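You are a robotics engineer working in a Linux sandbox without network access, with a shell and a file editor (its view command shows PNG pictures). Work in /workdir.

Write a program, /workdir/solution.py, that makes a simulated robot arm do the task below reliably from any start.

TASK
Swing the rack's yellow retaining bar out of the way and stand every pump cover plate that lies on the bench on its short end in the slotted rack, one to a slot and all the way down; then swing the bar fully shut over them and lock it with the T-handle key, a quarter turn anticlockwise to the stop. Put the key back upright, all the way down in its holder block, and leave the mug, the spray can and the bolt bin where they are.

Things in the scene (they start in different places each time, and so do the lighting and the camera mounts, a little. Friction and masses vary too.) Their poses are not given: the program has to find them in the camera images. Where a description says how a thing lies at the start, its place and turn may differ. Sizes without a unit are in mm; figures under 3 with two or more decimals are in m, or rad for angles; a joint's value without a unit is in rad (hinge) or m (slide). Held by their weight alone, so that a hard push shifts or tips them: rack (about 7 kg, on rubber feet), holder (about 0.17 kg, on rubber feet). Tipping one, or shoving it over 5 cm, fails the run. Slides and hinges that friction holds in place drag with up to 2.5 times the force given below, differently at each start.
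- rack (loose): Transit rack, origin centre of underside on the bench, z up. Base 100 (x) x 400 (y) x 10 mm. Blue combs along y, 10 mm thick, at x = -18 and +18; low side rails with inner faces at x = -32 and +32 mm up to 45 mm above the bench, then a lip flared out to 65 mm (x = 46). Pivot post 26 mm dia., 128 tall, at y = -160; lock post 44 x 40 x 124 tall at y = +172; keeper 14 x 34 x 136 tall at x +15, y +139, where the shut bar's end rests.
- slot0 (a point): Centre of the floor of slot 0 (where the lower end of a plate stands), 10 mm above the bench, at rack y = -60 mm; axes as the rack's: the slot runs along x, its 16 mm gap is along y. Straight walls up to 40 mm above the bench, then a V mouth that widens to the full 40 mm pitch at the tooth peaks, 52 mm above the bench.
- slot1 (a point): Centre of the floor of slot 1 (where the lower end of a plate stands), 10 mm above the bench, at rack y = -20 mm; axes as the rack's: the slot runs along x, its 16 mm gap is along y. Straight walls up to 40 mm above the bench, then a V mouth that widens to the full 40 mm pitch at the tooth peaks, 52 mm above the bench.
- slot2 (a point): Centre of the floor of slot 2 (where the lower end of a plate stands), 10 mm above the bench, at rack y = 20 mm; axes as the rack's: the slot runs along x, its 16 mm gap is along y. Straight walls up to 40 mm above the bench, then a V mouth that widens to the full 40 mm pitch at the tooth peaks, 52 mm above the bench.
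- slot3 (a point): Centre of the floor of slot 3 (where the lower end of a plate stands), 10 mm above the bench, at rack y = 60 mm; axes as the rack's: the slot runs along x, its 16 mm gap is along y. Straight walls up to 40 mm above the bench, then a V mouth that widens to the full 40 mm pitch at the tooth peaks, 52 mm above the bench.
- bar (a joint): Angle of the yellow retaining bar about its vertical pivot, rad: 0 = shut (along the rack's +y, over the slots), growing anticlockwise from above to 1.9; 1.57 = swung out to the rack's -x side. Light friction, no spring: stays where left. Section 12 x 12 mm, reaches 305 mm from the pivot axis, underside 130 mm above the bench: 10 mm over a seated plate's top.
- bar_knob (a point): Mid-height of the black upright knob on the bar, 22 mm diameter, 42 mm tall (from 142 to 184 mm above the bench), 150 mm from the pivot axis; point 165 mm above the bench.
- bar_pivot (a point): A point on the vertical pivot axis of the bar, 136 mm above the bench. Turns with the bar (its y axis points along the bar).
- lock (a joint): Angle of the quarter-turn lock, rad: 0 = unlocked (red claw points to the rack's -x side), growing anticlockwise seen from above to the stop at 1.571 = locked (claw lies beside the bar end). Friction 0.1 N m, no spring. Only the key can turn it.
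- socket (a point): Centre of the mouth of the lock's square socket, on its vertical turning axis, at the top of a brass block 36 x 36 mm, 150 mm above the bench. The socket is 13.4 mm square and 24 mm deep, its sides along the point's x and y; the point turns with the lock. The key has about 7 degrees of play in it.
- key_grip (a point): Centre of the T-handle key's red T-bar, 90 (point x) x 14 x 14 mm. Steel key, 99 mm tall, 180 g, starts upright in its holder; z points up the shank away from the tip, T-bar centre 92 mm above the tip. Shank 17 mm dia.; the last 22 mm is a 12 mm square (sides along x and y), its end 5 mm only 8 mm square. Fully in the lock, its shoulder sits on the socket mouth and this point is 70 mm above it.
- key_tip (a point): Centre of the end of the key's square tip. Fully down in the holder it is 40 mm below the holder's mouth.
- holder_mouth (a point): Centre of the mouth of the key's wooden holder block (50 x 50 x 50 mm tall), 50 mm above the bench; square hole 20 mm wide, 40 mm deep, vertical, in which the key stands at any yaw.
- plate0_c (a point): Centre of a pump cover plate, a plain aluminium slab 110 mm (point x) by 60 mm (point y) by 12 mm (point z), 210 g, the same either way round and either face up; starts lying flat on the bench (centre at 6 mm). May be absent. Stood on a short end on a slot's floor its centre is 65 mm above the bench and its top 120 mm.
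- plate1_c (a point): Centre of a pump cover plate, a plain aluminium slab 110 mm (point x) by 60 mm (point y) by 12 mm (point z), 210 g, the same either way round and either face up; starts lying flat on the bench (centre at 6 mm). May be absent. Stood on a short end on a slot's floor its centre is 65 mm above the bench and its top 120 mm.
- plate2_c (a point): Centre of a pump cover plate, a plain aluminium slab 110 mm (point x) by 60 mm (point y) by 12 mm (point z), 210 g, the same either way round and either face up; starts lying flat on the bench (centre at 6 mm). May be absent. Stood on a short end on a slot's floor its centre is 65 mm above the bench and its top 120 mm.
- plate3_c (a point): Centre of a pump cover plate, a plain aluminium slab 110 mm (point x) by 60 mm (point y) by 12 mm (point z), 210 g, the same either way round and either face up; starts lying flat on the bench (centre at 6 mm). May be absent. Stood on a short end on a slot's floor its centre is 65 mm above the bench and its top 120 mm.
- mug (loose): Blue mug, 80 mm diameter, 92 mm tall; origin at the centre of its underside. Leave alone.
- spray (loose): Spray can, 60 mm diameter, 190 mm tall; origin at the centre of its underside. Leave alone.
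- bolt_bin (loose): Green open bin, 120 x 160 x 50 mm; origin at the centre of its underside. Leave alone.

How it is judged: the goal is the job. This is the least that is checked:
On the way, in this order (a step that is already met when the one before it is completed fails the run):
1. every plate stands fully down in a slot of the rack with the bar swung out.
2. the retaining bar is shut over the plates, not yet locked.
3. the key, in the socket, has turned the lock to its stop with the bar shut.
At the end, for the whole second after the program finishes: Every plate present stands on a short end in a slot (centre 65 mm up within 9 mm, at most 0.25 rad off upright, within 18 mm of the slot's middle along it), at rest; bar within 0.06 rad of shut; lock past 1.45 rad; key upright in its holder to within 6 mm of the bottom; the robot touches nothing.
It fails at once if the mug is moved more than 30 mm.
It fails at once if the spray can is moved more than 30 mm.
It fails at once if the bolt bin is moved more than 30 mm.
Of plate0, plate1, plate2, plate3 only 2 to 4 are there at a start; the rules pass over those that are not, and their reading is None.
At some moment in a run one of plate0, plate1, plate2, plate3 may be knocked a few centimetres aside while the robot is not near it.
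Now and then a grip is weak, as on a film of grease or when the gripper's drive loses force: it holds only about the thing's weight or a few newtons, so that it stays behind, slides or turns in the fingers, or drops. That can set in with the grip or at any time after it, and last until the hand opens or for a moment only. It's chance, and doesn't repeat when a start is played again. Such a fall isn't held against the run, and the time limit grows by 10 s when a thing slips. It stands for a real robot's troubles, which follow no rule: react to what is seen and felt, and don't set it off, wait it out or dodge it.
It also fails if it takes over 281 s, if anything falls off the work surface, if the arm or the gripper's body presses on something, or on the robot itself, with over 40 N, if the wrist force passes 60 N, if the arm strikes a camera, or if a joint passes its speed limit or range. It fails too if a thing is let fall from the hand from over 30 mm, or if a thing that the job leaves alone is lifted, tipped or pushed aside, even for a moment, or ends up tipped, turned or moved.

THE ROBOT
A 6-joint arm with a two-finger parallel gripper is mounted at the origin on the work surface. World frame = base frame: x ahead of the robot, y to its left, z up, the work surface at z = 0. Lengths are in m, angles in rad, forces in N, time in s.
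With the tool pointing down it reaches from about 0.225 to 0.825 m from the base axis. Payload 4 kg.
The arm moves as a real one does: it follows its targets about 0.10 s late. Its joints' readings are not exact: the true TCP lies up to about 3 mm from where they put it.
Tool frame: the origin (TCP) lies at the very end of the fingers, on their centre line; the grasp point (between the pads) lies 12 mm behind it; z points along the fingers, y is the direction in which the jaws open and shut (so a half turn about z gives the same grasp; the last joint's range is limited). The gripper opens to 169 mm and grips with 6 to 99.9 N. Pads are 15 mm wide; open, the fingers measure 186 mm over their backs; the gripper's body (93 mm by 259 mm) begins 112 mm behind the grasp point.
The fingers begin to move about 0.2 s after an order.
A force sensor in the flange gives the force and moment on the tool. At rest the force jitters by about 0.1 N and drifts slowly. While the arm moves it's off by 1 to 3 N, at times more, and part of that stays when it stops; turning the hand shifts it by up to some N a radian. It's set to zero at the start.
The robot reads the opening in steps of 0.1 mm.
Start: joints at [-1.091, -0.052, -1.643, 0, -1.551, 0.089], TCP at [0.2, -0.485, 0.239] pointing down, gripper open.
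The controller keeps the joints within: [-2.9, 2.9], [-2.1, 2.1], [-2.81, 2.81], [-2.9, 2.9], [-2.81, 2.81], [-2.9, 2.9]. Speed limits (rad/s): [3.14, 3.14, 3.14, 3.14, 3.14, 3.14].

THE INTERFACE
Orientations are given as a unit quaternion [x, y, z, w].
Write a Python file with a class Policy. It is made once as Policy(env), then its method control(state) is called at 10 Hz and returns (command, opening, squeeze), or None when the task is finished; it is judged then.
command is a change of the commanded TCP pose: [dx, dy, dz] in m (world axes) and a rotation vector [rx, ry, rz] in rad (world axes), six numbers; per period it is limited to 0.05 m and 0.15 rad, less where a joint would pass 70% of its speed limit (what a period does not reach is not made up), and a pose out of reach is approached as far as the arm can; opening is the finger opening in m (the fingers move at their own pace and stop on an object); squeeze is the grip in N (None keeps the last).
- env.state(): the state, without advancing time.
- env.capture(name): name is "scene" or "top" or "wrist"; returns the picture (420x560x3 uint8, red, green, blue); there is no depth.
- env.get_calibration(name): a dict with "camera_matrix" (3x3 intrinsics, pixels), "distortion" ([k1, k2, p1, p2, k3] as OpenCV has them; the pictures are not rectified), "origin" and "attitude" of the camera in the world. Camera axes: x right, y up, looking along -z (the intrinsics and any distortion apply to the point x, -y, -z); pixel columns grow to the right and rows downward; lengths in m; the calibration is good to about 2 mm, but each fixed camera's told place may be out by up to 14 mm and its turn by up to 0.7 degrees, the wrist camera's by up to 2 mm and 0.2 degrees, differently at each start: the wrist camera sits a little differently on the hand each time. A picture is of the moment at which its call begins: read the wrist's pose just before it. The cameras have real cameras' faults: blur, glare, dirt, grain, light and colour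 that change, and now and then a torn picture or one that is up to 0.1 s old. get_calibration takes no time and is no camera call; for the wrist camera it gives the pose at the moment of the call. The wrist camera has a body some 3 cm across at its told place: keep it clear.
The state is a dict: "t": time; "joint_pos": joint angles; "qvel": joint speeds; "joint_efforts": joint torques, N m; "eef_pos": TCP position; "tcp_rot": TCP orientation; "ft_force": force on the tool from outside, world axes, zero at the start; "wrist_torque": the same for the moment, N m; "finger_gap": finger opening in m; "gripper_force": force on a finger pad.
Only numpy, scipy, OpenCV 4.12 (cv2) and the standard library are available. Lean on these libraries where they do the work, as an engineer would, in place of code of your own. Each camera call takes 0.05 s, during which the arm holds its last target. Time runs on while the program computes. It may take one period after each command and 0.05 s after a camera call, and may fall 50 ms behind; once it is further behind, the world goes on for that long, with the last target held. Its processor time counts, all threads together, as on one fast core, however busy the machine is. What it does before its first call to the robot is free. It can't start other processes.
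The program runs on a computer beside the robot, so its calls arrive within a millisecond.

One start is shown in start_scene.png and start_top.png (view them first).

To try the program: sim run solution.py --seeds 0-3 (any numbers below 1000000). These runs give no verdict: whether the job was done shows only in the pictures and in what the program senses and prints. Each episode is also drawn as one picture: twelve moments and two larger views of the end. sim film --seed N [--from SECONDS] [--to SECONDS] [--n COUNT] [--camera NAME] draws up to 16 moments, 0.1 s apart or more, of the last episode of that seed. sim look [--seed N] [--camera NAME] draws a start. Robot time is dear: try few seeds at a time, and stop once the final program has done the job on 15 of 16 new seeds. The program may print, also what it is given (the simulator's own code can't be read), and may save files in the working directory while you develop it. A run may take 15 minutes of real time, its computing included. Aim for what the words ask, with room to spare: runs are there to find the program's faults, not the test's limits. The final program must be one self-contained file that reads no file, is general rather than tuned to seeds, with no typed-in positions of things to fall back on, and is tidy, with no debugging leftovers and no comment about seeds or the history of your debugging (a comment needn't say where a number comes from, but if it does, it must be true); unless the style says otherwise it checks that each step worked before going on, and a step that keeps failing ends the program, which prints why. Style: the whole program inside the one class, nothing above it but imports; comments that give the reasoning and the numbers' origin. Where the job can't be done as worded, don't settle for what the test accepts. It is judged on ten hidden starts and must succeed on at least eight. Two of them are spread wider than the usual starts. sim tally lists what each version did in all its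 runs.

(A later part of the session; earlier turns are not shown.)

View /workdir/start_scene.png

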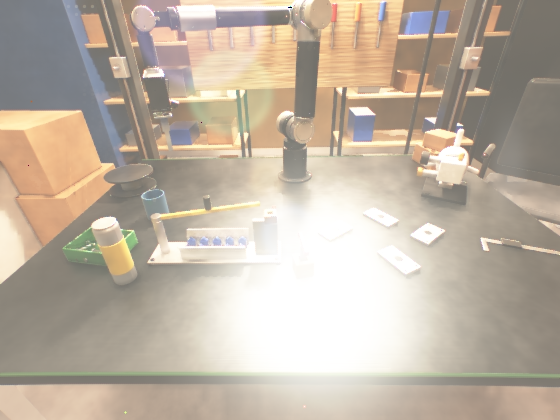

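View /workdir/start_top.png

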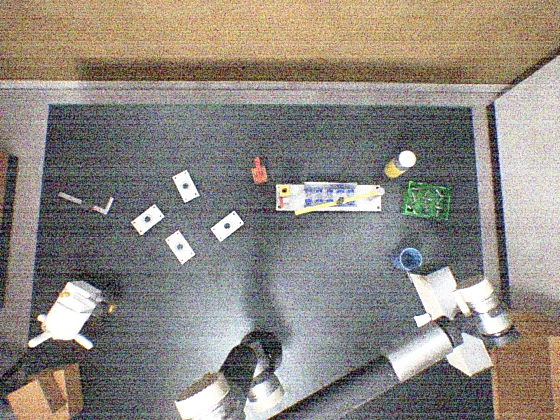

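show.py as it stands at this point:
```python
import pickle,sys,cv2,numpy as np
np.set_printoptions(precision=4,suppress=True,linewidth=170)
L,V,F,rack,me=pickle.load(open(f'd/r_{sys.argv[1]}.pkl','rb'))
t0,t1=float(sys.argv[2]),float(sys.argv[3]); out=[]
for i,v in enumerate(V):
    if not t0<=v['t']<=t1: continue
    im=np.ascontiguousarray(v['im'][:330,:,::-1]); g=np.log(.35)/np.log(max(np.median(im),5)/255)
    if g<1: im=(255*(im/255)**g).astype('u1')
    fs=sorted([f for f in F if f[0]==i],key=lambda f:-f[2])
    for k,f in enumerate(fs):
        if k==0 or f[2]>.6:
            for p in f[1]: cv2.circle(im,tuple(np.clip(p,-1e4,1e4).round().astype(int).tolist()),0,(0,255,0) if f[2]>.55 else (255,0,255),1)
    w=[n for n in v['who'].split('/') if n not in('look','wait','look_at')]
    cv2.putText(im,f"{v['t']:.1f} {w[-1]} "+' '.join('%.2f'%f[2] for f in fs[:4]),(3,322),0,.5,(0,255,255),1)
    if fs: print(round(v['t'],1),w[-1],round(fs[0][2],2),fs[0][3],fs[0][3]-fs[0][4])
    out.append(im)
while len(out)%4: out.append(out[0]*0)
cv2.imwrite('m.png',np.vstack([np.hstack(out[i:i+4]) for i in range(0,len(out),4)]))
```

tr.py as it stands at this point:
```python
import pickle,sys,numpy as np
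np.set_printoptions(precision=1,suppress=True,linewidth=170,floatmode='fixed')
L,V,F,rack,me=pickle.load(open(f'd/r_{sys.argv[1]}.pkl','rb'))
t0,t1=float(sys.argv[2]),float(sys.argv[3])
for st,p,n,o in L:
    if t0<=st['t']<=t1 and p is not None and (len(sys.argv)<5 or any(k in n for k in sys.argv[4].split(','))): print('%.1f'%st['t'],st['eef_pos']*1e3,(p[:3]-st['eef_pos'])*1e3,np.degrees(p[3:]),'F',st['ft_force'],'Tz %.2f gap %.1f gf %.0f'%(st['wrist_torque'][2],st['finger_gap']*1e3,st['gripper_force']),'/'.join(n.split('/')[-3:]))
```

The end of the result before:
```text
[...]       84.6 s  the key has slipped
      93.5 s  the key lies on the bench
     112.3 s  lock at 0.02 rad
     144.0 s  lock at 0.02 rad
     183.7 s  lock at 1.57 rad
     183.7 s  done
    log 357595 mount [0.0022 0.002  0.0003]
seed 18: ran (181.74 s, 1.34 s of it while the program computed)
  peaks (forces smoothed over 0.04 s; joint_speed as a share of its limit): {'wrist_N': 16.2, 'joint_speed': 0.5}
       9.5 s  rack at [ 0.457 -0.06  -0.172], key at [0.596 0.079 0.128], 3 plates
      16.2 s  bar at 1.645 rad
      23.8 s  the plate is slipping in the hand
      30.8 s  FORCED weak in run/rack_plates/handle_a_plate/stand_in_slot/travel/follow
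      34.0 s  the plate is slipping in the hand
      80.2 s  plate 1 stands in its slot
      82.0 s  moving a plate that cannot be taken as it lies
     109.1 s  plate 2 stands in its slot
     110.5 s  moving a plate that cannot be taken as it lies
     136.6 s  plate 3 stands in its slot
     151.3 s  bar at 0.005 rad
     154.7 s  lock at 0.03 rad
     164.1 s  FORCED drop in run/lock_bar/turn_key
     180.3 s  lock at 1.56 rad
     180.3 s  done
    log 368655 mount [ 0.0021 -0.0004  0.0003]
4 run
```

```bash
cd /workdir; python3 show.py 348385 24 170; cp m.png m2.png; python3 show.py 357595 84 190; python3 tr.py 348385 25.5 30|cut -c1-170; python3 tr.py 361216 35.5 39|cut -c1-170;  python3 tr.py 357595 104 184 seat,turn_key | awk 'NR%5==0'|cut -c1-170
```

View /workdir/m2.png

View /workdir/m.png

```text
26.2 check_held_plate 0.95 [-0.004   0.0013  0.0017  0.0279] [-0.004   0.0013  0.0017  0.0279]
28.7 is_seated 0.33 [ 0.0053  0.0006  0.0004 -0.0591  0.0786] [ 0.0053  0.0006  0.0004 -0.0591  0.0786]
37.2 survey 0.92 [0.6422 0.0755 0.5326] [-0.0006 -0.0001  0.1138]
38.7 survey 0.99 [0.6427 0.0773 0.5292] [-0.0001  0.0002  0.1103]
40.3 survey 0.91 [0.4941 0.2588 2.3708] [ 0.0027 -0.0015  0.0669]
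42.5 survey 0.97 [0.6421 0.0769 0.5283] [ 0.0034 -0.0002  0.1095]
44.4 survey 0.93 [0.6421 0.0778 0.5259] [ 0.0009 -0.0003  0.107 ]
45.8 survey 0.99 [0.4948 0.2589 2.37  ] [0.002  0.0006 0.0662]
47.7 survey 1.0 [ 0.3247 -0.2365  0.606 ] [ 0.0008 -0.0005 -0.0223]
51.6 find_plate_again 0.97 [0.4924 0.2581 2.3646] [-0.0024 -0.0009  0.0607]
55.5 check_held_plate 0.87 [-0.0116  0.0005  0.0009  0.004 ] [-0.0116  0.0005  0.0009  0.004 ]
58.6 check_held_plate 0.92 [-0.0072  0.001   0.0008  0.0034] [-0.0072  0.001   0.0008  0.0034]
66.7 is_seated 1.0 [ 0.0009  0.0013  0.0012 -0.0091 -0.0043] [ 0.0009  0.0013  0.0012 -0.0091 -0.0043]
68.4 find_plate_again 1.0 [0.641  0.078  0.5331] [-0.0017  0.0007 -0.0952]
79.0 find_plate_again 0.94 [0.6516 0.0982 1.7231] [ 0.0016 -0.0018  0.0476]
82.7 check_held_plate 0.91 [-0.2    -0.0058 -0.     -0.0044] [-0.12   -0.0058 -0.     -0.0044]
85.5 find_plate_again 0.95 [0.6528 0.1019 1.7226] [ 0.0011 -0.0003  0.0471]
89.2 check_held_plate 0.9 [-0.0104  0.0003 -0.0003 -0.02  ] [-0.0104  0.0003 -0.0003 -0.02  ]
93.8 check_held_plate 0.88 [-0.0065  0.0011 -0.0005 -0.0216] [-0.0065  0.0011 -0.0005 -0.0216]
101.9 is_seated 1.0 [ 0.0006  0.0011  0.0006 -0.0112 -0.0007] [ 0.0006  0.0011  0.0006 -0.0112 -0.0007]
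103.4 find_plate_again 0.99 [0.4301 0.0901 0.0061] [-0.0011 -0.0016  0.0061]
115.7 find_plate_again 0.99 [0.4009 0.1004 1.2849] [0.0009 0.0004 0.0283]
119.5 check_held_plate 0.93 [-0.0117  0.0009 -0.0003 -0.0242] [-0.0117  0.0009 -0.0003 -0.0242]
124.4 check_held_plate 0.95 [-0.1743 -0.0002  0.0003 -0.0004] [-0.0943 -0.0002  0.0003 -0.0004]
136.7 survey 0.92 [ 0.3551 -0.0338  1.4235] [ 0.0002  0.0004 -0.0426]
138.3 survey 0.8 [ 0.3545 -0.0321  1.4037] [ 0.0003  0.0008 -0.0624]
139.8 survey 0.46 [0.7185 0.1551 1.8498] [ 0.0059 -0.0047 -0.0351]
142.0 survey 0.42 [ 0.4476 -0.1907  1.3878] [ 0.0011 -0.     -0.0783]
143.8 survey 0.47 [0.7181 0.1607 1.8107] [ 0.0049 -0.0014 -0.0743]
145.3 survey 0.75 [ 0.3549 -0.0309  1.4321] [-0.0019 -0.0012 -0.034 ]
147.1 survey 1.0 [ 0.3246 -0.2366  0.6063] [ 0.0007 -0.0005 -0.022 ]
150.2 find_plate_again 0.99 [ 0.3537 -0.031   1.4244] [-0.001  -0.0012 -0.0417]
154.1 check_held_plate 0.93 [-0.0106  0.0014 -0.0001 -0.0183] [-0.0106  0.0014 -0.0001 -0.0183]
158.2 check_held_plate 0.95 [-0.0064  0.0021 -0.0001 -0.0165] [ 0.0736  0.0021 -0.0001 -0.0165]
166.4 is_seated 1.0 [ 0.0008  0.0017  0.0011 -0.0078 -0.0036] [ 0.0008  0.0017  0.0011 -0.0078 -0.0036]
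87.4 find_key 0.26 [0.6165 0.0739 2.9406] [-0.0002 -0.0011 -0.0265]
88.7 find_key 0.54 [ 0.6525 -0.072   1.3761] [-0.0025  0.0016 -0.0202]
90.4 survey 0.78 [ 0.6632 -0.2072  1.3889] [-0.0006  0.0031 -0.0074]
92.0 survey 1.0 [0.6429 0.0884 2.8917] [ 0.0015 -0.0015 -0.0754]
93.5 survey 1.0 [0.6417 0.0897 2.8967] [-0.0004  0.0019 -0.0704]
95.5 stand_key_up 1.0 [0.6423 0.0875 2.8874] [ 0.0024 -0.0008 -0.0797]
111.2 find_key 1.0 [0.5725 0.0264 2.3034] [ 0.0007 -0.0006  0.0345]
112.3 measure_lock 1.0 [ 0.6876  0.0072 -0.1658] [-0.0004 -0.0002  0.1187]
142.7 find_key 1.0 [0.5686 0.0262 2.3029] [-0.0009 -0.0002  0.0339]
144.0 measure_lock 0.98 [ 0.6876  0.007  -0.1664] [-0.0004 -0.0004  0.1181]
182.3 find_key 1.0 [0.5663 0.0306 2.3309] [0.0004 0.0011 0.062 ]
183.7 measure_lock 1.0 [0.6877 0.0071 1.3899] [-0.0004 -0.0002  0.1543]
25.6 [ 361.0 -156.8  177.7] [-12.2 -48.1  11.6] [ 78.5 -23.8] F [ 1.2  3.8 -1.9] Tz -0.00 gap 59.1 gf 80 stand_in_slot/travel/follow
25.7 [ 354.8 -183.3  184.8] [ -9.2 -35.6   8.4] [ 78.8 -25.6] F [ 1.2  4.1 -2.3] Tz -0.01 gap 59.1 gf 80 stand_in_slot/travel/follow
25.8 [ 349.6 -203.3  190.4] [ -5.5 -22.6   4.8] [ 79.0 -26.5] F [ 1.5  3.6 -1.7] Tz -0.01 gap 59.1 gf 80 stand_in_slot/travel/follow
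25.9 [ 345.9 -216.5  194.0] [-1.8 -9.4  1.1] [ 79.0 -26.5] F [ 0.9  3.4 -2.6] Tz -0.02 gap 59.1 gf 80 look/look/wait
26.0 [ 344.5 -223.3  195.5] [-0.4 -2.6 -0.3] [ 79.0 -26.5] F [ 1.0  2.8 -2.5] Tz -0.02 gap 59.1 gf 80 look/look/wait
26.1 [ 344.2 -224.7  195.3] [-0.1 -1.2 -0.2] [ 79.0 -26.5] F [ 1.2  4.1 -2.5] Tz -0.02 gap 59.1 gf 80 look/look/wait
26.2 [ 344.1 -225.2  195.2] [ 3.4 -1.0 -0.0] [ 79.0 -27.0] F [ 1.0  3.9 -2.5] Tz -0.03 gap 59.1 gf 80 stand_in_slot/move/follow
26.4 [ 344.4 -226.5  195.5] [10.0 -0.4 -0.1] [ 79.0 -28.1] F [ 0.9  3.5 -0.3] Tz -0.02 gap 62.9 gf 0 stand_in_slot/move/follow
26.5 [ 347.4 -226.8  194.3] [17.4 -1.2  1.4] [ 79.0 -29.6] F [ 0.4  3.2 -0.7] Tz -0.05 gap 63.1 gf 0 stand_in_slot/move/follow
26.6 [ 355.1 -227.6  194.7] [23.5 -1.8  1.3] [ 79.0 -31.6] F [0.2 3.3 0.3] Tz -0.04 gap 63.1 gf 0 stand_in_slot/move/follow
26.7 [ 366.3 -228.7  195.2] [12.3 -0.7  0.8] [ 79.0 -31.6] F [ 1.2  3.6 -0.3] Tz -0.04 gap 66.5 gf 0 seat/rest_force/wait
26.8 [ 376.9 -227.9  194.7] [ 1.7 -1.5  1.3] [ 79.0 -31.6] F [ 3.3  7.8 -1.0] Tz 0.08 gap 51.2 gf 0 seat/rest_force/wait
26.9 [ 378.9 -228.3  195.1] [-0.2 -1.1  1.0] [ 79.0 -31.6] F [ 1.3  3.6 -1.0] Tz -0.00 gap 27.1 gf 0 seat/rest_force/wait
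27.0 [ 379.2 -228.5  195.5] [-0.6 -0.8  0.5] [ 79.0 -31.6] F [ 1.1  3.6 -0.9] Tz -0.01 gap 5.3 gf 0 release/wait_for_fingers/wait
27.1 [ 379.4 -228.5  195.7] [-0.7 -0.8  0.3] [ 79.0 -31.6] F [ 1.0  3.6 -1.0] Tz -0.01 gap 0.6 gf 0 release/wait_for_fingers/wait
27.2 [ 379.4 -228.7  195.8] [-0.7 -0.7  0.2] [ 79.0 -31.6] F [ 1.1  3.6 -1.1] Tz -0.01 gap 0.5 gf 0 release/wait_for_fingers/wait
27.3 [ 379.2 -228.9  195.9] [-0.6 -0.5  0.1] [ 79.0 -31.6] F [ 1.1  3.8 -1.1] Tz -0.02 gap 16.1 gf 0 release/wait_for_fingers/wait
27.4 [ 379.0 -229.1  195.9] [-0.3 -0.3  0.1] [ 79.0 -31.6] F [ 1.2  3.9 -1.1] Tz -0.00 gap 40.2 gf 0 release/wait_for_fingers/wait
27.5 [ 378.8 -229.2  195.9] [-0.2 -0.1  0.1] [ 79.0 -31.6] F [ 1.3  3.7 -1.3] Tz -0.01 gap 65.4 gf 0 release/wait_for_fingers/wait
27.6 [ 378.7 -229.3  196.0] [-0.1 -0.1  0.1] [ 79.0 -31.6] F [ 1.2  3.5 -1.1] Tz -0.02 gap 78.2 gf 0 release/wait_for_fingers/wait
27.7 [ 378.7 -229.3  196.0] [-0.0 -0.0  0.0] [ 79.0 -31.6] F [ 1.2  3.5 -1.1] Tz -0.02 gap 79.8 gf 0 release/wait_for_fingers/wait
27.8 [ 378.7 -229.4  196.0] [0.3 1.7 2.9] [ 79.0 -31.6] F [ 1.1  3.4 -1.1] Tz -0.01 gap 80.0 gf 0 stand_in_slot/move/follow
27.9 [ 378.4 -229.4  196.7] [1.3 5.2 7.8] [ 79.0 -31.6] F [ 1.2  3.8 -1.7] Tz -0.01 gap 80.0 gf 0 stand_in_slot/move/follow
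28.0 [ 377.9 -229.0  199.9] [ 2.8  9.9 13.1] [ 79.0 -31.6] F [ 0.2  1.0 -1.0] Tz -0.03 gap 80.0 gf 0 stand_in_slot/move/follow
28.1 [ 379.0 -225.3  206.0] [ 2.7 11.3 15.5] [ 79.0 -31.6] F [ 1.0  3.4 -0.9] Tz -0.03 gap 80.0 gf 0 stand_in_slot/move/follow
28.2 [ 380.4 -219.7  214.3] [ 1.9  9.2 13.0] [ 79.0 -31.6] F [ 1.1  3.2 -1.2] Tz -0.01 gap 80.0 gf 0 stand_in_slot/move/follow
28.3 [ 382.0 -214.1  222.2] [0.7 5.3 7.9] [ 79.0 -31.6] F [ 1.3  3.7 -1.0] Tz -0.02 gap 80.0 gf 0 stand_in_slot/move/follow
28.4 [ 383.2 -209.7  227.4] [-0.5  1.0  2.7] [ 79.0 -31.6] F [ 1.2  3.5 -1.2] Tz -0.01 gap 80.0 gf 0 look/look/wait
28.5 [ 383.3 -208.3  229.8] [-0.6 -0.4  0.3] [ 79.0 -31.6] F [ 1.2  4.2 -0.6] Tz -0.02 gap 80.0 gf 0 look/look/wait
28.6 [ 383.0 -208.2  229.9] [-0.3 -0.6  0.1] [ 79.0 -31.6] F [ 1.1  3.8 -1.3] Tz -0.02 gap 80.0 gf 0 look/look/wait
28.7 [ 382.9 -208.2  229.9] [-0.3 -0.6 -3.5] [ 79.0 -31.6] F [ 1.2  3.7 -1.2] Tz -0.02 gap 80.0 gf 0 is_seated/move/follow
29.0 [ 382.8 -208.3  229.9] [ -0.2  -0.5 -10.9] [ 79.0 -31.6] F [ 1.0  3.5 -1.1] Tz -0.02 gap 80.0 gf 0 is_seated/move/follow
29.1 [ 383.6 -208.4  227.1] [  2.3  -1.8 -16.1] [ 79.0 -30.3] F [1.0 4.0 0.5] Tz -0.01 gap 80.0 gf 0 is_seated/move/follow
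29.2 [ 384.2 -208.7  219.4] [  8.3  -4.4 -16.7] [ 79.0 -27.5] F [ 0.9  4.3 -0.6] Tz -0.03 gap 64.4 gf 0 is_seated/move/follow
29.3 [ 386.8 -210.3  209.5] [ 15.7  -7.0 -12.0] [ 79.0 -23.3] F [ 1.3  4.7 -1.2] Tz -0.05 gap 40.2 gf 0 is_seated/move/follow
29.4 [ 392.3 -213.0  200.1] [ 23.5 -10.1  -4.5] [ 79.0 -17.7] F [ 0.7  4.3 -1.4] Tz -0.04 gap 15.1 gf 0 is_seated/move/follow
29.5 [ 402.3 -217.0  195.0] [ 27.0 -11.9  -1.2] [ 79.0 -12.1] F [ 0.5  4.4 -0.5] Tz -0.04 gap 1.9 gf 0 is_seated/move/follow
29.6 [ 415.2 -222.7  193.1] [ 26.4 -11.5  -2.2] [79.0 -7.0] F [ 1.2  3.5 -0.1] Tz -0.02 gap 0.5 gf 0 is_seated/move/follow
29.7 [ 428.4 -228.8  191.4] [22.1 -9.2 -6.7] [79.0 -3.2] F [ 0.9  2.8 -0.2] Tz -0.01 gap 0.5 gf 0 is_seated/move/follow
29.8 [ 439.5 -235.8  188.1] [16.6 -4.6 -9.1] [79.0 -0.9] F [1.5 1.2 1.4] Tz -0.01 gap 0.5 gf 0 is_seated/move/follow
29.9 [ 448.0 -239.5  182.3] [10.2 -1.8 -8.6] [79.0  0.0] F [1.0 1.9 0.7] Tz -0.01 gap 0.5 gf 0 is_seated/move/follow
30.0 [ 453.0 -241.9  176.5] [ 5.2  0.6 -6.5] [79.0  0.0] F [1.1 1.8 1.1] Tz -0.01 gap 0.5 gf 0 is_seated/move/follow
35.6 [623.1 259.5  74.6] [ 14.4   0.1 -31.6] [38.0  0.0] F [-1.8  2.8 -0.6] Tz -0.04 gap 104.1 gf 0 shift/travel/follow
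35.7 [630.3 259.2  53.0] [ 10.2   0.8 -17.0] [38.0  0.0] F [-1.9  2.6 -1.3] Tz -0.04 gap 84.0 gf 0 shift/travel/follow
35.8 [636.2 258.8  40.2] [ 4.3  1.2 -6.8] [38.0  0.0] F [-2.0  2.3 -0.9] Tz -0.05 gap 80.5 gf 0 shift/move/follow
35.9 [639.3 259.6  34.7] [ 1.1  0.4 -6.4] [38.0  0.0] F [-2.3  2.0 -0.8] Tz -0.05 gap 80.0 gf 0 shift/move/follow
36.0 [640.9 260.4  32.5] [ -0.4  -0.3 -12.0] [38.0  0.0] F [-3.1  2.7  0.2] Tz -0.04 gap 80.0 gf 0 shift/move/follow
36.1 [642.8 261.3  29.1] [ -2.4  -1.3 -16.4] [38.0  0.0] F [-1.4  2.9  0.9] Tz -0.05 gap 80.0 gf 0 shift/move/follow
36.2 [642.4 261.1  21.3] [ -1.9  -1.1 -13.7] [38.0  0.0] F [-2.0  3.0  0.6] Tz -0.05 gap 80.0 gf 0 shift/move/follow
36.3 [641.4 260.6  13.2] [-1.0 -0.6 -8.2] [38.0  0.0] F [-2.3  2.3  0.1] Tz -0.05 gap 80.0 gf 0 shift/move/follow
36.4 [640.8 260.3   7.7] [-0.4 -0.3 -2.7] [38.0  0.0] F [-2.0  2.3 -0.0] Tz -0.05 gap 80.0 gf 0 touch_down/rest_force/wait
36.5 [640.6 260.2   5.3] [-0.1 -0.2 -0.3] [38.0  0.0] F [-2.4  2.4 -0.0] Tz -0.05 gap 80.0 gf 0 touch_down/rest_force/wait
36.6 [640.7 260.3   5.1] [-0.2 -0.2 -0.1] [38.0  0.0] F [-2.3  2.4  0.2] Tz -0.04 gap 80.0 gf 0 touch_down/rest_force/wait
36.7 [640.7 260.3   5.1] [-0.3 -0.2 -0.9] [38.0  0.0] F [-2.3  2.5  0.3] Tz -0.05 gap 80.0 gf 0 shift_a_plate/shift/touch_down
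36.8 [640.7 260.3   4.9] [-0.2 -0.2 -1.5] [38.0  0.0] F [-2.3  2.3  0.3] Tz -0.04 gap 80.0 gf 0 shift_a_plate/shift/touch_down
36.9 [640.6 260.2   4.2] [-0.2 -0.2 -1.6] [38.0  0.0] F [-2.1  2.5  0.4] Tz -0.04 gap 80.0 gf 0 shift_a_plate/shift/touch_down
37.0 [640.6 260.2   3.3] [-0.1 -0.1 -1.5] [38.0  0.0] F [-2.1  2.3  0.5] Tz -0.05 gap 80.0 gf 0 shift_a_plate/shift/touch_down
37.1 [640.5 260.2   2.4] [-0.1 -0.1 -1.4] [38.0  0.0] F [-2.2  2.6  0.4] Tz -0.05 gap 80.0 gf 0 shift_a_plate/shift/touch_down
37.2 [640.5 260.2   1.6] [-0.1 -0.1 -1.4] [38.0  0.0] F [-2.1  2.5  0.4] Tz -0.04 gap 80.0 gf 0 shift_a_plate/shift/touch_down
37.3 [640.6 260.3   1.4] [-0.2 -0.2  0.9] [38.0  0.0] F [-2.3  2.7  4.4] Tz -0.04 gap 80.0 gf 2 shift_a_plate/shift/touch_down
37.4 [640.6 260.3   1.4] [-0.2 -0.2  1.0] [38.0  0.0] F [-2.4  2.4  4.9] Tz -0.04 gap 80.0 gf 2 grip/wait_for_fingers/wait
37.5 [640.6 260.3   1.4] [-0.1 -0.2  1.0] [38.0  0.0] F [-2.3  2.4  4.7] Tz -0.05 gap 80.0 gf 2 grip/wait_for_fingers/wait
37.6 [640.6 260.2   1.4] [-0.1 -0.2  1.0] [38.0  0.0] F [-2.2  2.5  4.7] Tz -0.05 gap 80.0 gf 2 grip/wait_for_fingers/wait
37.7 [640.9 260.3   1.4] [-0.5 -0.2  1.0] [38.0  0.0] F [0.2 0.6 2.4] Tz -0.04 gap 64.4 gf 1 grip/wait_for_fingers/wait
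37.8 [640.8 260.1   1.4] [-0.4 -0.1  1.0] [38.0  0.0] F [-0.3  1.5  2.4] Tz -0.04 gap 59.2 gf 81 grip/wait_for_fingers/wait
37.9 [640.6 260.0   1.4] [-0.2  0.0  3.9] [38.0  0.0] F [-0.7  2.1  3.5] Tz -0.01 gap 59.2 gf 82 shift/move/follow
38.0 [639.5 260.1   1.4] [ 0.9 -0.1  9.7] [38.0  0.0] F [-1.3  2.5  0.9] Tz -0.04 gap 59.9 gf 14 shift/move/follow
38.1 [637.6 259.6   2.7] [ 2.9  0.4 17.1] [38.0  0.0] F [-2.2  2.3 -2.8] Tz -0.05 gap 59.8 gf 14 shift/move/follow
38.2 [637.6 259.6   9.1] [ 2.8  0.4 19.5] [38.0  0.0] F [-2.4  3.1 -2.7] Tz -0.04 gap 59.6 gf 14 shift/move/follow
38.3 [639.3 260.3  19.5] [ 1.1 -0.3 14.9] [38.0  0.0] F [-1.6  3.1 -0.2] Tz -0.05 gap 24.0 gf 0 shift/move/follow
38.4 [640.2 260.7  28.8] [ 0.3 -0.7  8.6] [38.0  0.0] F [-1.7  2.8  0.5] Tz -0.03 gap 2.9 gf 0 shift/move/follow
38.5 [640.4 260.9  34.7] [ 0.0 -0.8  2.7] [38.0  0.0] F [-2.0  2.4 -0.1] Tz -0.04 gap 0.5 gf 0 release/wait_for_fingers/wait
38.6 [640.4 260.8  37.1] [ 0.0 -0.8  0.2] [38.0  0.0] F [-2.0  2.2 -0.4] Tz -0.05 gap 0.5 gf 0 release/wait_for_fingers/wait
38.7 [640.2 260.7  37.3] [ 0.3 -0.7  0.1] [38.0  0.0] F [-2.0  2.4 -1.0] Tz -0.05 gap 0.5 gf 0 release/wait_for_fingers/wait
38.8 [640.2 260.7  37.3] [ 0.3 -0.7  0.0] [38.0  0.0] F [-2.0  2.3 -0.7] Tz -0.05 gap 16.1 gf 0 release/wait_for_fingers/wait
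38.9 [640.2 260.7  37.3] [ 0.3 -0.7  0.1] [38.0  0.0] F [-1.8  2.5 -0.7] Tz -0.04 gap 40.2 gf 0 release/wait_for_fingers/wait
39.0 [640.2 260.7  37.3] [ 0.2 -0.7  0.1] [38.0  0.0] F [-2.2  2.4 -0.9] Tz -0.05 gap 65.4 gf 0 release/wait_for_fingers/wait
104.5 [579.2  25.6 136.3] [ 0.1 -0.2 -2.4] [-139.5  -38.0] F [ 0.1 -1.8 -0.3] Tz 0.04 gap 89.2 gf 80 stand_key_up/put_key_home/seat
105.0 [579.3  25.6 129.4] [ 0.1 -0.2 -2.4] [-139.5  -38.0] F [ 0.6 -1.5 -0.3] Tz 0.04 gap 89.2 gf 80 stand_key_up/put_key_home/seat
105.5 [579.3  25.6 122.5] [ 0.1 -0.2 -2.4] [-139.5  -38.0] F [ 0.1 -1.4 -0.6] Tz 0.03 gap 89.2 gf 80 stand_key_up/put_key_home/seat
106.0 [579.3  25.6 115.5] [ 0.1 -0.2 -2.4] [-139.5  -38.0] F [ 0.4 -1.6 -0.5] Tz 0.04 gap 89.2 gf 80 stand_key_up/put_key_home/seat
106.5 [579.2  25.6 108.6] [ 0.1 -0.3 -2.4] [-139.5  -38.0] F [ 0.8 -1.9 -0.5] Tz 0.07 gap 89.2 gf 80 stand_key_up/put_key_home/seat
107.0 [579.2  25.6 101.6] [ 0.1 -0.3 -0.9] [-139.5  -38.0] F [-0.0 -1.6  0.0] Tz 0.06 gap 89.2 gf 80 stand_key_up/put_key_home/seat
107.5 [579.6  25.9  99.4] [ 0.1 -0.2  0.4] [-139.5  -38.0] F [-1.7 -1.7  4.4] Tz 0.28 gap 89.2 gf 80 stand_key_up/put_key_home/seat
118.0 [687.7   7.6 244.9] [-0.1 -0.4 -2.5] [-9.5  0.0] F [-1.7 -0.0 -1.0] Tz 0.02 gap 13.2 gf 80 lock_bar/seat
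118.5 [687.5   7.4 237.2] [ 0.1 -0.2 -2.5] [-9.5  0.0] F [-1.6  0.2  5.1] Tz 0.01 gap 13.2 gf 80 lock_bar/seat
119.0 [687.5   7.6 236.7] [-0.1 -0.2 -1.0] [-9.5  0.0] F [-1.9 -0.1 11.6] Tz 0.01 gap 13.2 gf 80 lock_bar/seat
119.5 [687.5   7.6 236.9] [ 1.5 -0.3 -1.0] [-9.5  0.0] F [-2.1 -0.1  7.9] Tz 0.02 gap 13.2 gf 80 lock_bar/seat
120.0 [687.2   7.6 237.0] [-1.5  0.1 -1.0] [-9.5  0.0] F [-1.8  0.1  7.5] Tz 0.02 gap 13.2 gf 80 lock_bar/seat
120.5 [686.8   7.1 236.9] [ 1.5 -2.3 -1.0] [-9.5  0.0] F [-1.7  1.4  7.4] Tz 0.02 gap 13.2 gf 80 lock_bar/seat
121.0 [688.7   7.3 237.0] [ 1.7  1.3 -1.0] [-9.5  0.0] F [-3.4  0.8  7.6] Tz 0.04 gap 13.2 gf 80 lock_bar/seat
121.5 [687.6   8.0 237.0] [-1.2  2.3 -1.0] [-9.5  0.0] F [-2.0 -0.4  7.5] Tz 0.04 gap 13.2 gf 80 lock_bar/seat
122.0 [685.9   7.7 236.9] [-1.9 -1.2 -1.0] [-9.5  0.0] F [-0.1  0.3  6.8] Tz 0.02 gap 13.2 gf 80 lock_bar/seat
122.5 [684.5   5.1 234.7] [-0.0 -0.4 -1.5] [-9.5  0.0] F [-1.7  0.1 -0.9] Tz 0.03 gap 13.2 gf 80 lock_bar/seat
123.0 [684.9   3.7 232.3] [-0.4  1.2 -1.0] [-9.5  0.0] F [-1.8  0.1  9.3] Tz 0.02 gap 13.2 gf 80 lock_bar/seat
123.5 [684.9   3.7 232.5] [ 0.5  0.3 -1.0] [-9.5  0.0] F [-1.6  0.3  6.3] Tz 0.01 gap 13.2 gf 80 lock_bar/seat
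124.0 [685.0   3.7 232.5] [-1.7  2.0 -1.0] [-9.5  0.0] F [-1.6  0.1  5.5] Tz 0.04 gap 13.2 gf 80 lock_bar/seat
124.5 [684.2   3.7 232.5] [ 0.0 -1.5 -1.0] [-9.5  0.0] F [-0.3  0.2  5.6] Tz 0.03 gap 13.2 gf 80 lock_bar/seat
125.0 [685.7   3.4 232.5] [ 1.8  1.6 -1.0] [-9.5  0.0] F [-2.6  0.6  6.0] Tz 0.03 gap 13.2 gf 80 lock_bar/seat
125.5 [685.8   3.6 232.5] [-1.0  2.4 -1.0] [-9.5  0.0] F [-2.3  0.3  6.3] Tz 0.02 gap 13.2 gf 80 lock_bar/seat
126.0 [684.4   3.7 232.5] [-2.7  0.8 -1.0] [-9.5  0.0] F [-0.8  0.4  5.6] Tz 0.03 gap 13.2 gf 80 lock_bar/seat
126.5 [683.0   3.2 232.5] [ 0.2 -2.3 -1.0] [-9.5  0.0] F [0.2 1.1 6.1] Tz 0.03 gap 13.2 gf 80 lock_bar/seat
127.0 [685.0   2.8 232.5] [ 2.8 -0.7 -1.0] [-9.5  0.0] F [-3.1  1.4  6.2] Tz 0.01 gap 13.2 gf 80 lock_bar/seat
127.5 [686.9   3.1 232.5] [ 1.2  2.3 -1.0] [-9.5  0.0] F [-3.8 -0.2  6.8] Tz 0.01 gap 13.2 gf 80 lock_bar/seat
128.1 [686.0   3.5 232.5] [-0.6  2.5 -1.0] [-9.5  0.0] F [-2.7 -0.9  6.6] Tz 0.02 gap 13.2 gf 80 lock_bar/seat
128.6 [684.9   3.6 232.5] [-2.1  1.7 -1.0] [-9.5  0.0] F [-1.4 -0.6  6.3] Tz 0.03 gap 13.2 gf 80 lock_bar/seat
129.1 [683.1   3.5 232.5] [-3.0 -0.4 -1.0] [-9.5  0.0] F [-0.0  0.4  5.7] Tz 0.03 gap 13.2 gf 80 lock_bar/seat
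129.6 [681.8   2.8 232.5] [ 0.8 -3.0 -1.0] [-9.5  0.0] F [-0.3  2.5  5.5] Tz 0.02 gap 13.2 gf 80 lock_bar/seat
130.1 [684.1   2.5 232.6] [ 2.8 -1.5 -1.0] [-9.5  0.0] F [-3.2  3.0  6.2] Tz 0.03 gap 13.2 gf 80 lock_bar/seat
130.6 [687.0   3.2 232.5] [ 2.3  1.5 -1.0] [-9.5  0.0] F [-4.3 -0.0  6.6] Tz 0.02 gap 13.2 gf 80 lock_bar/seat
131.1 [687.2   3.3 232.5] [ 0.5  2.5 -1.0] [-9.5  0.0] F [-4.1 -0.6  6.4] Tz 0.03 gap 13.2 gf 80 lock_bar/seat
131.6 [685.8   3.6 232.5] [-0.6  2.5 -1.0] [-9.5  0.0] F [-2.0 -0.5  6.4] Tz 0.03 gap 13.2 gf 80 lock_bar/seat
132.1 [685.0   3.6 232.5] [-1.7  2.0 -1.0] [-9.5  0.0] F [-1.4 -0.8  6.3] Tz 0.03 gap 13.2 gf 80 lock_bar/seat
132.6 [683.8   3.6 232.5] [-2.6  1.0 -1.0] [-9.5  0.0] F [ 0.4 -0.2  5.6] Tz 0.03 gap 13.2 gf 80 lock_bar/seat
133.1 [681.5   3.8 232.5] [-2.8 -1.4 -1.0] [-9.5  0.0] F [0.3 0.2 5.4] Tz 0.02 gap 13.2 gf 80 lock_bar/seat
133.6 [681.1   2.8 232.5] [-0.0 -0.4 -0.0] [-9.5  0.0] F [-0.8  2.8  5.5] Tz 0.04 gap 13.2 gf 80 lock_bar/seat
136.8 [572.7  26.5 145.1] [-0.2 -0.1 -2.5] [-48.1   0.0] F [-0.3  0.5 -0.6] Tz -0.00 gap 13.2 gf 80 lock_bar/put_key_home/seat
137.2 [572.5  26.6 137.9] [ 0.1 -0.2 -2.5] [-48.1   0.0] F [-0.6  0.8 -1.4] Tz 0.00 gap 13.2 gf 80 lock_bar/put_key_home/seat
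137.8 [572.4  26.6 130.8] [ 0.1 -0.2 -2.5] [-48.1   0.0] F [-0.6  0.1 -1.2] Tz -0.00 gap 13.2 gf 80 lock_bar/put_key_home/seat
138.2 [572.3  26.6 123.7] [ 0.2 -0.2 -2.5] [-48.1   0.0] F [-0.4  0.1 -1.1] Tz -0.00 gap 13.2 gf 80 lock_bar/put_key_home/seat
138.8 [572.3  26.6 116.6] [ 0.2 -0.2 -2.5] [-48.1   0.0] F [ 0.0  0.4 -0.8] Tz -0.01 gap 13.2 gf 80 lock_bar/put_key_home/seat
139.2 [572.3  26.5 109.5] [ 0.2 -0.1 -2.5] [-48.1   0.0] F [-0.4  0.3 -0.8] Tz 0.01 gap 13.2 gf 80 lock_bar/put_key_home/seat
139.8 [572.4  26.4 102.4] [ 0.2 -0.0 -2.5] [-48.1   0.0] F [-0.7  0.4 -0.8] Tz 0.02 gap 13.2 gf 80 lock_bar/put_key_home/seat
140.2 [572.5  26.3  98.3] [ 0.1  0.1 -1.0] [-48.1   0.0] F [-0.7  0.0 -0.7] Tz 0.00 gap 13.2 gf 80 lock_bar/put_key_home/seat
149.4 [687.7   6.9 246.0] [-0.1  0.1 -0.5] [-9.5  0.0] F [-1.3  0.1 -1.6] Tz 0.02 gap 13.6 gf 35 seat/rest_force/wait
149.9 [687.6   7.4 241.7] [ 0.1 -0.4 -2.5] [-9.5  0.0] F [-1.6 -0.1 -0.5] Tz 0.01 gap 13.6 gf 35 lock_bar/seat
150.4 [687.2   7.5 236.4] [ 0.4 -0.5 -2.5] [-9.5  0.0] F [-2.9  0.2 12.4] Tz 0.01 gap 13.2 gf 80 lock_bar/seat
150.9 [687.2   7.5 236.5] [-0.1 -1.1 -1.0] [-9.5  0.0] F [-2.9 -0.2  9.5] Tz 0.02 gap 13.2 gf 80 lock_bar/seat
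151.4 [687.5   7.5 236.6] [ 0.5  1.1 -1.0] [-9.5  0.0] F [-3.4  0.2  8.8] Tz 0.02 gap 13.2 gf 80 lock_bar/seat
151.9 [686.0   7.8 236.5] [-0.3 -2.2 -1.0] [-9.5  0.0] F [-1.0 -0.3  8.2] Tz 0.02 gap 13.2 gf 80 lock_bar/seat
152.4 [686.9   7.5 236.5] [ 2.6 -1.8 -1.0] [-9.5  0.0] F [-2.4 -0.1  8.2] Tz 0.02 gap 13.2 gf 80 lock_bar/seat
152.9 [688.5   7.6 236.6] [ 0.3  2.1 -1.0] [-9.5  0.0] F [-4.8 -1.0  8.7] Tz 0.01 gap 13.2 gf 80 lock_bar/seat
153.4 [686.4   8.8 236.5] [-2.2  0.1 -1.0] [-9.5  0.0] F [-1.2 -1.5  7.7] Tz 0.00 gap 13.2 gf 80 lock_bar/seat
153.9 [685.4   8.4 236.4] [-0.8 -3.2 -1.0] [-9.5  0.0] F [-0.4 -0.0  7.5] Tz 0.01 gap 13.2 gf 80 lock_bar/seat
154.4 [686.4   7.8 236.5] [ 1.4 -2.9 -1.0] [-9.5  0.0] F [-1.7  0.9  7.4] Tz 0.02 gap 13.2 gf 80 lock_bar/seat
154.9 [688.3   8.0 236.6] [ 2.9 -1.0 -1.0] [-9.5  0.0] F [-3.7  0.5  8.7] Tz 0.03 gap 13.2 gf 80 lock_bar/seat
155.4 [689.3   8.8 236.7] [-0.5  2.3 -1.0] [-9.5  0.0] F [-3.7 -1.0  8.5] Tz -0.01 gap 13.2 gf 80 lock_bar/seat
155.9 [686.7  10.4 236.5] [-2.6  0.8 -1.0] [-9.5  0.0] F [-1.1 -1.5  7.5] Tz 0.00 gap 13.2 gf 80 lock_bar/seat
156.4 [684.1  10.3 236.2] [-2.1 -2.5 -1.0] [-9.5  0.0] F [-0.5 -0.2  7.3] Tz 0.01 gap 13.2 gf 80 lock_bar/seat
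156.9 [683.9  10.0 236.2] [-0.3 -3.3 -1.0] [-9.5  0.0] F [-0.4  0.9  7.3] Tz 0.01 gap 13.2 gf 80 lock_bar/seat
157.4 [684.8   9.7 236.3] [ 1.0 -3.1 -1.0] [-9.5  0.0] F [-1.7  1.3  7.5] Tz 0.03 gap 13.2 gf 80 lock_bar/seat
157.9 [686.1   9.8 236.4] [ 2.2 -2.3 -1.0] [-9.5  0.0] F [-3.3  1.0  7.8] Tz 0.03 gap 13.2 gf 80 lock_bar/seat
158.4 [687.9   9.9 236.5] [ 3.0 -0.6 -1.0] [-9.5  0.0] F [-4.4  0.1  8.2] Tz 0.01 gap 13.2 gf 80 lock_bar/seat
158.9 [689.1  10.8 236.7] [-0.9  2.1 -1.0] [-9.5  0.0] F [-3.3 -0.6  8.4] Tz 0.00 gap 13.2 gf 80 lock_bar/seat
159.4 [686.4  11.9 236.5] [-2.7  1.1 -1.0] [-9.5  0.0] F [-0.9 -2.0  7.4] Tz -0.02 gap 13.2 gf 80 lock_bar/seat
159.9 [683.5  11.7 236.1] [-2.8 -1.4 -1.0] [-9.5  0.0] F [-0.4 -0.5  7.1] Tz 0.02 gap 13.2 gf 80 lock_bar/seat
160.4 [680.2  11.6 232.1] [ 0.6 -0.4 -2.5] [-9.5  0.0] F [-1.2 -0.2  2.9] Tz 0.02 gap 13.2 gf 80 lock_bar/seat
160.9 [680.5  11.4 231.6] [ 0.0  0.1 -1.0] [-9.5  0.0] F [-2.5  0.4 10.2] Tz 0.04 gap 13.2 gf 80 lock_bar/seat
161.4 [680.5  11.3 231.8] [ 1.7 -0.0 -1.0] [-9.5  0.0] F [-2.0  0.4  6.6] Tz 0.03 gap 13.2 gf 80 lock_bar/seat
161.9 [680.1  11.4 231.8] [-1.2  0.4 -1.0] [-9.5  0.0] F [-1.6  0.1  6.0] Tz 0.01 gap 13.2 gf 80 lock_bar/seat
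162.4 [679.8  10.8 231.7] [ 1.7 -2.1 -1.0] [-9.5  0.0] F [-1.1  1.3  6.3] Tz 0.03 gap 13.2 gf 80 lock_bar/seat
162.9 [682.0  10.7 231.7] [ 1.6  1.8 -1.0] [-9.5  0.0] F [-2.8 -0.1  6.1] Tz 0.03 gap 13.2 gf 80 lock_bar/seat
163.4 [681.3  11.2 231.7] [-1.4  2.4 -1.0] [-9.5  0.0] F [-1.1 -0.7  6.2] Tz 0.01 gap 13.2 gf 80 lock_bar/seat
163.9 [679.6  11.1 231.7] [-2.4 -0.7 -1.0] [-9.5  0.0] F [0.3 0.1 5.8] Tz 0.00 gap 13.2 gf 80 lock_bar/seat
164.4 [678.9   9.2 229.9] [ 1.7 -2.0 -1.0] [-9.5  0.0] F [-0.1  0.0 -0.9] Tz 0.01 gap 13.2 gf 80 lock_bar/seat
164.9 [679.7   8.3 223.7] [-0.4 -0.4 -2.5] [-9.5  0.0] F [-0.3  0.2 -0.7] Tz 0.02 gap 13.2 gf 80 lock_bar/seat
165.4 [679.7   8.3 217.1] [-0.2 -0.4 -1.0] [-9.5  0.0] F [1.2 0.2 0.9] Tz 0.02 gap 13.2 gf 80 lock_bar/seat
165.9 [679.8   8.2 215.9] [-0.0 -0.3  0.3] [-9.5  0.0] F [1.3 0.2 2.9] Tz 0.01 gap 13.2 gf 80 lock_bar/turn_key/wait
166.4 [679.8   8.2 215.8] [ 0.0 -0.3  0.3] [1.9 0.0] F [2.5 0.3 1.8] Tz -0.08 gap 13.2 gf 80 lock_bar/turn_key
166.9 [679.8   7.0 215.9] [-0.0  0.9  0.3] [16.3  0.0] F [3.1 0.1 1.8] Tz -0.22 gap 13.2 gf 80 lock_bar/turn_key
167.4 [679.9   6.0 215.9] [-0.1  1.9  0.3] [30.6  0.0] F [ 3.9 -0.4  0.4] Tz -0.21 gap 13.2 gf 80 lock_bar/turn_key
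167.9 [680.2   5.3 215.9] [-0.4  2.7  0.2] [44.9  0.0] F [ 5.1 -1.9 -0.1] Tz -0.22 gap 13.2 gf 80 lock_bar/turn_key
168.4 [680.8   4.8 216.0] [-1.0  3.2  0.2] [59.2  0.0] F [ 6.5 -2.6 -1.3] Tz -0.23 gap 13.2 gf 80 lock_bar/turn_key
168.9 [681.5   4.5 216.1] [-1.7  3.5  0.1] [73.5  0.0] F [ 7.5 -3.6 -1.6] Tz -0.22 gap 13.2 gf 81 lock_bar/turn_key
169.4 [682.2   4.5 216.1] [-2.4  3.4  0.0] [84.4  0.0] F [ 8.9 -3.7 -1.5] Tz -0.20 gap 13.2 gf 81 lock_bar/turn_key
169.9 [682.5   4.6 216.2] [-2.7  3.3 -0.0] [90.2  0.0] F [ 9.8 -3.7 -1.7] Tz -0.20 gap 13.2 gf 81 lock_bar/turn_key
170.4 [682.7   4.8 216.2] [-2.9  3.2 -0.1] [95.9  0.0] F [ 9.4 -3.3 -1.6] Tz -0.30 gap 13.2 gf 81 lock_bar/turn_key
170.9 [682.9   4.8 216.3] [-3.1  3.1 -0.1] [101.6   0.0] F [10.3 -2.3 -1.2] Tz -0.52 gap 13.3 gf 81 lock_bar/turn_key
171.4 [682.9   4.8 216.3] [-3.1  3.1 -0.1] [94.5  0.0] F [10.3 -2.7 -1.0] Tz -0.17 gap 13.2 gf 81 lock_bar/turn_key
175.9 [568.9  27.0 147.4] [-0.0 -0.5 -1.9] [-48.1   0.0] F [-0.2  0.1 -1.5] Tz 0.00 gap 13.2 gf 80 seat/rest_force/wait
176.4 [568.8  26.8 143.4] [ 0.1 -0.3 -2.4] [-48.1   0.0] F [-0.4  0.4 -1.0] Tz 0.01 gap 13.2 gf 80 lock_bar/put_key_home/seat
176.9 [568.8  26.8 136.5] [ 0.1 -0.3 -2.4] [-48.1   0.0] F [-0.6  0.2 -0.9] Tz 0.00 gap 13.2 gf 80 lock_bar/put_key_home/seat
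177.4 [568.8  26.9 129.5] [ 0.1 -0.4 -2.4] [-48.1   0.0] F [-0.4  0.8 -0.7] Tz 0.01 gap 13.2 gf 80 lock_bar/put_key_home/seat
177.9 [568.8  26.9 122.6] [ 0.1 -0.4 -2.4] [-48.1   0.0] F [-0.3  0.8 -0.4] Tz 0.02 gap 13.2 gf 80 lock_bar/put_key_home/seat
178.4 [568.8  26.8 115.6] [ 0.1 -0.3 -2.4] [-48.1   0.0] F [-0.4  0.7 -0.8] Tz 0.02 gap 13.2 gf 80 lock_bar/put_key_home/seat
178.9 [568.8  26.8 108.6] [ 0.1 -0.3 -2.4] [-48.1   0.0] F [-0.9  1.0 -0.4] Tz 0.01 gap 13.2 gf 80 lock_bar/put_key_home/seat
179.4 [568.8  26.8 101.7] [ 0.1 -0.3 -2.4] [-48.1   0.0] F [-0.5  1.1 -0.2] Tz 0.02 gap 13.2 gf 80 lock_bar/put_key_home/seat
179.9 [568.8  26.8  97.8] [ 0.1 -0.3 -0.9] [-48.1   0.0] F [-0.7  0.9 -0.1] Tz 0.01 gap 13.2 gf 80 lock_bar/put_key_home/seat
```

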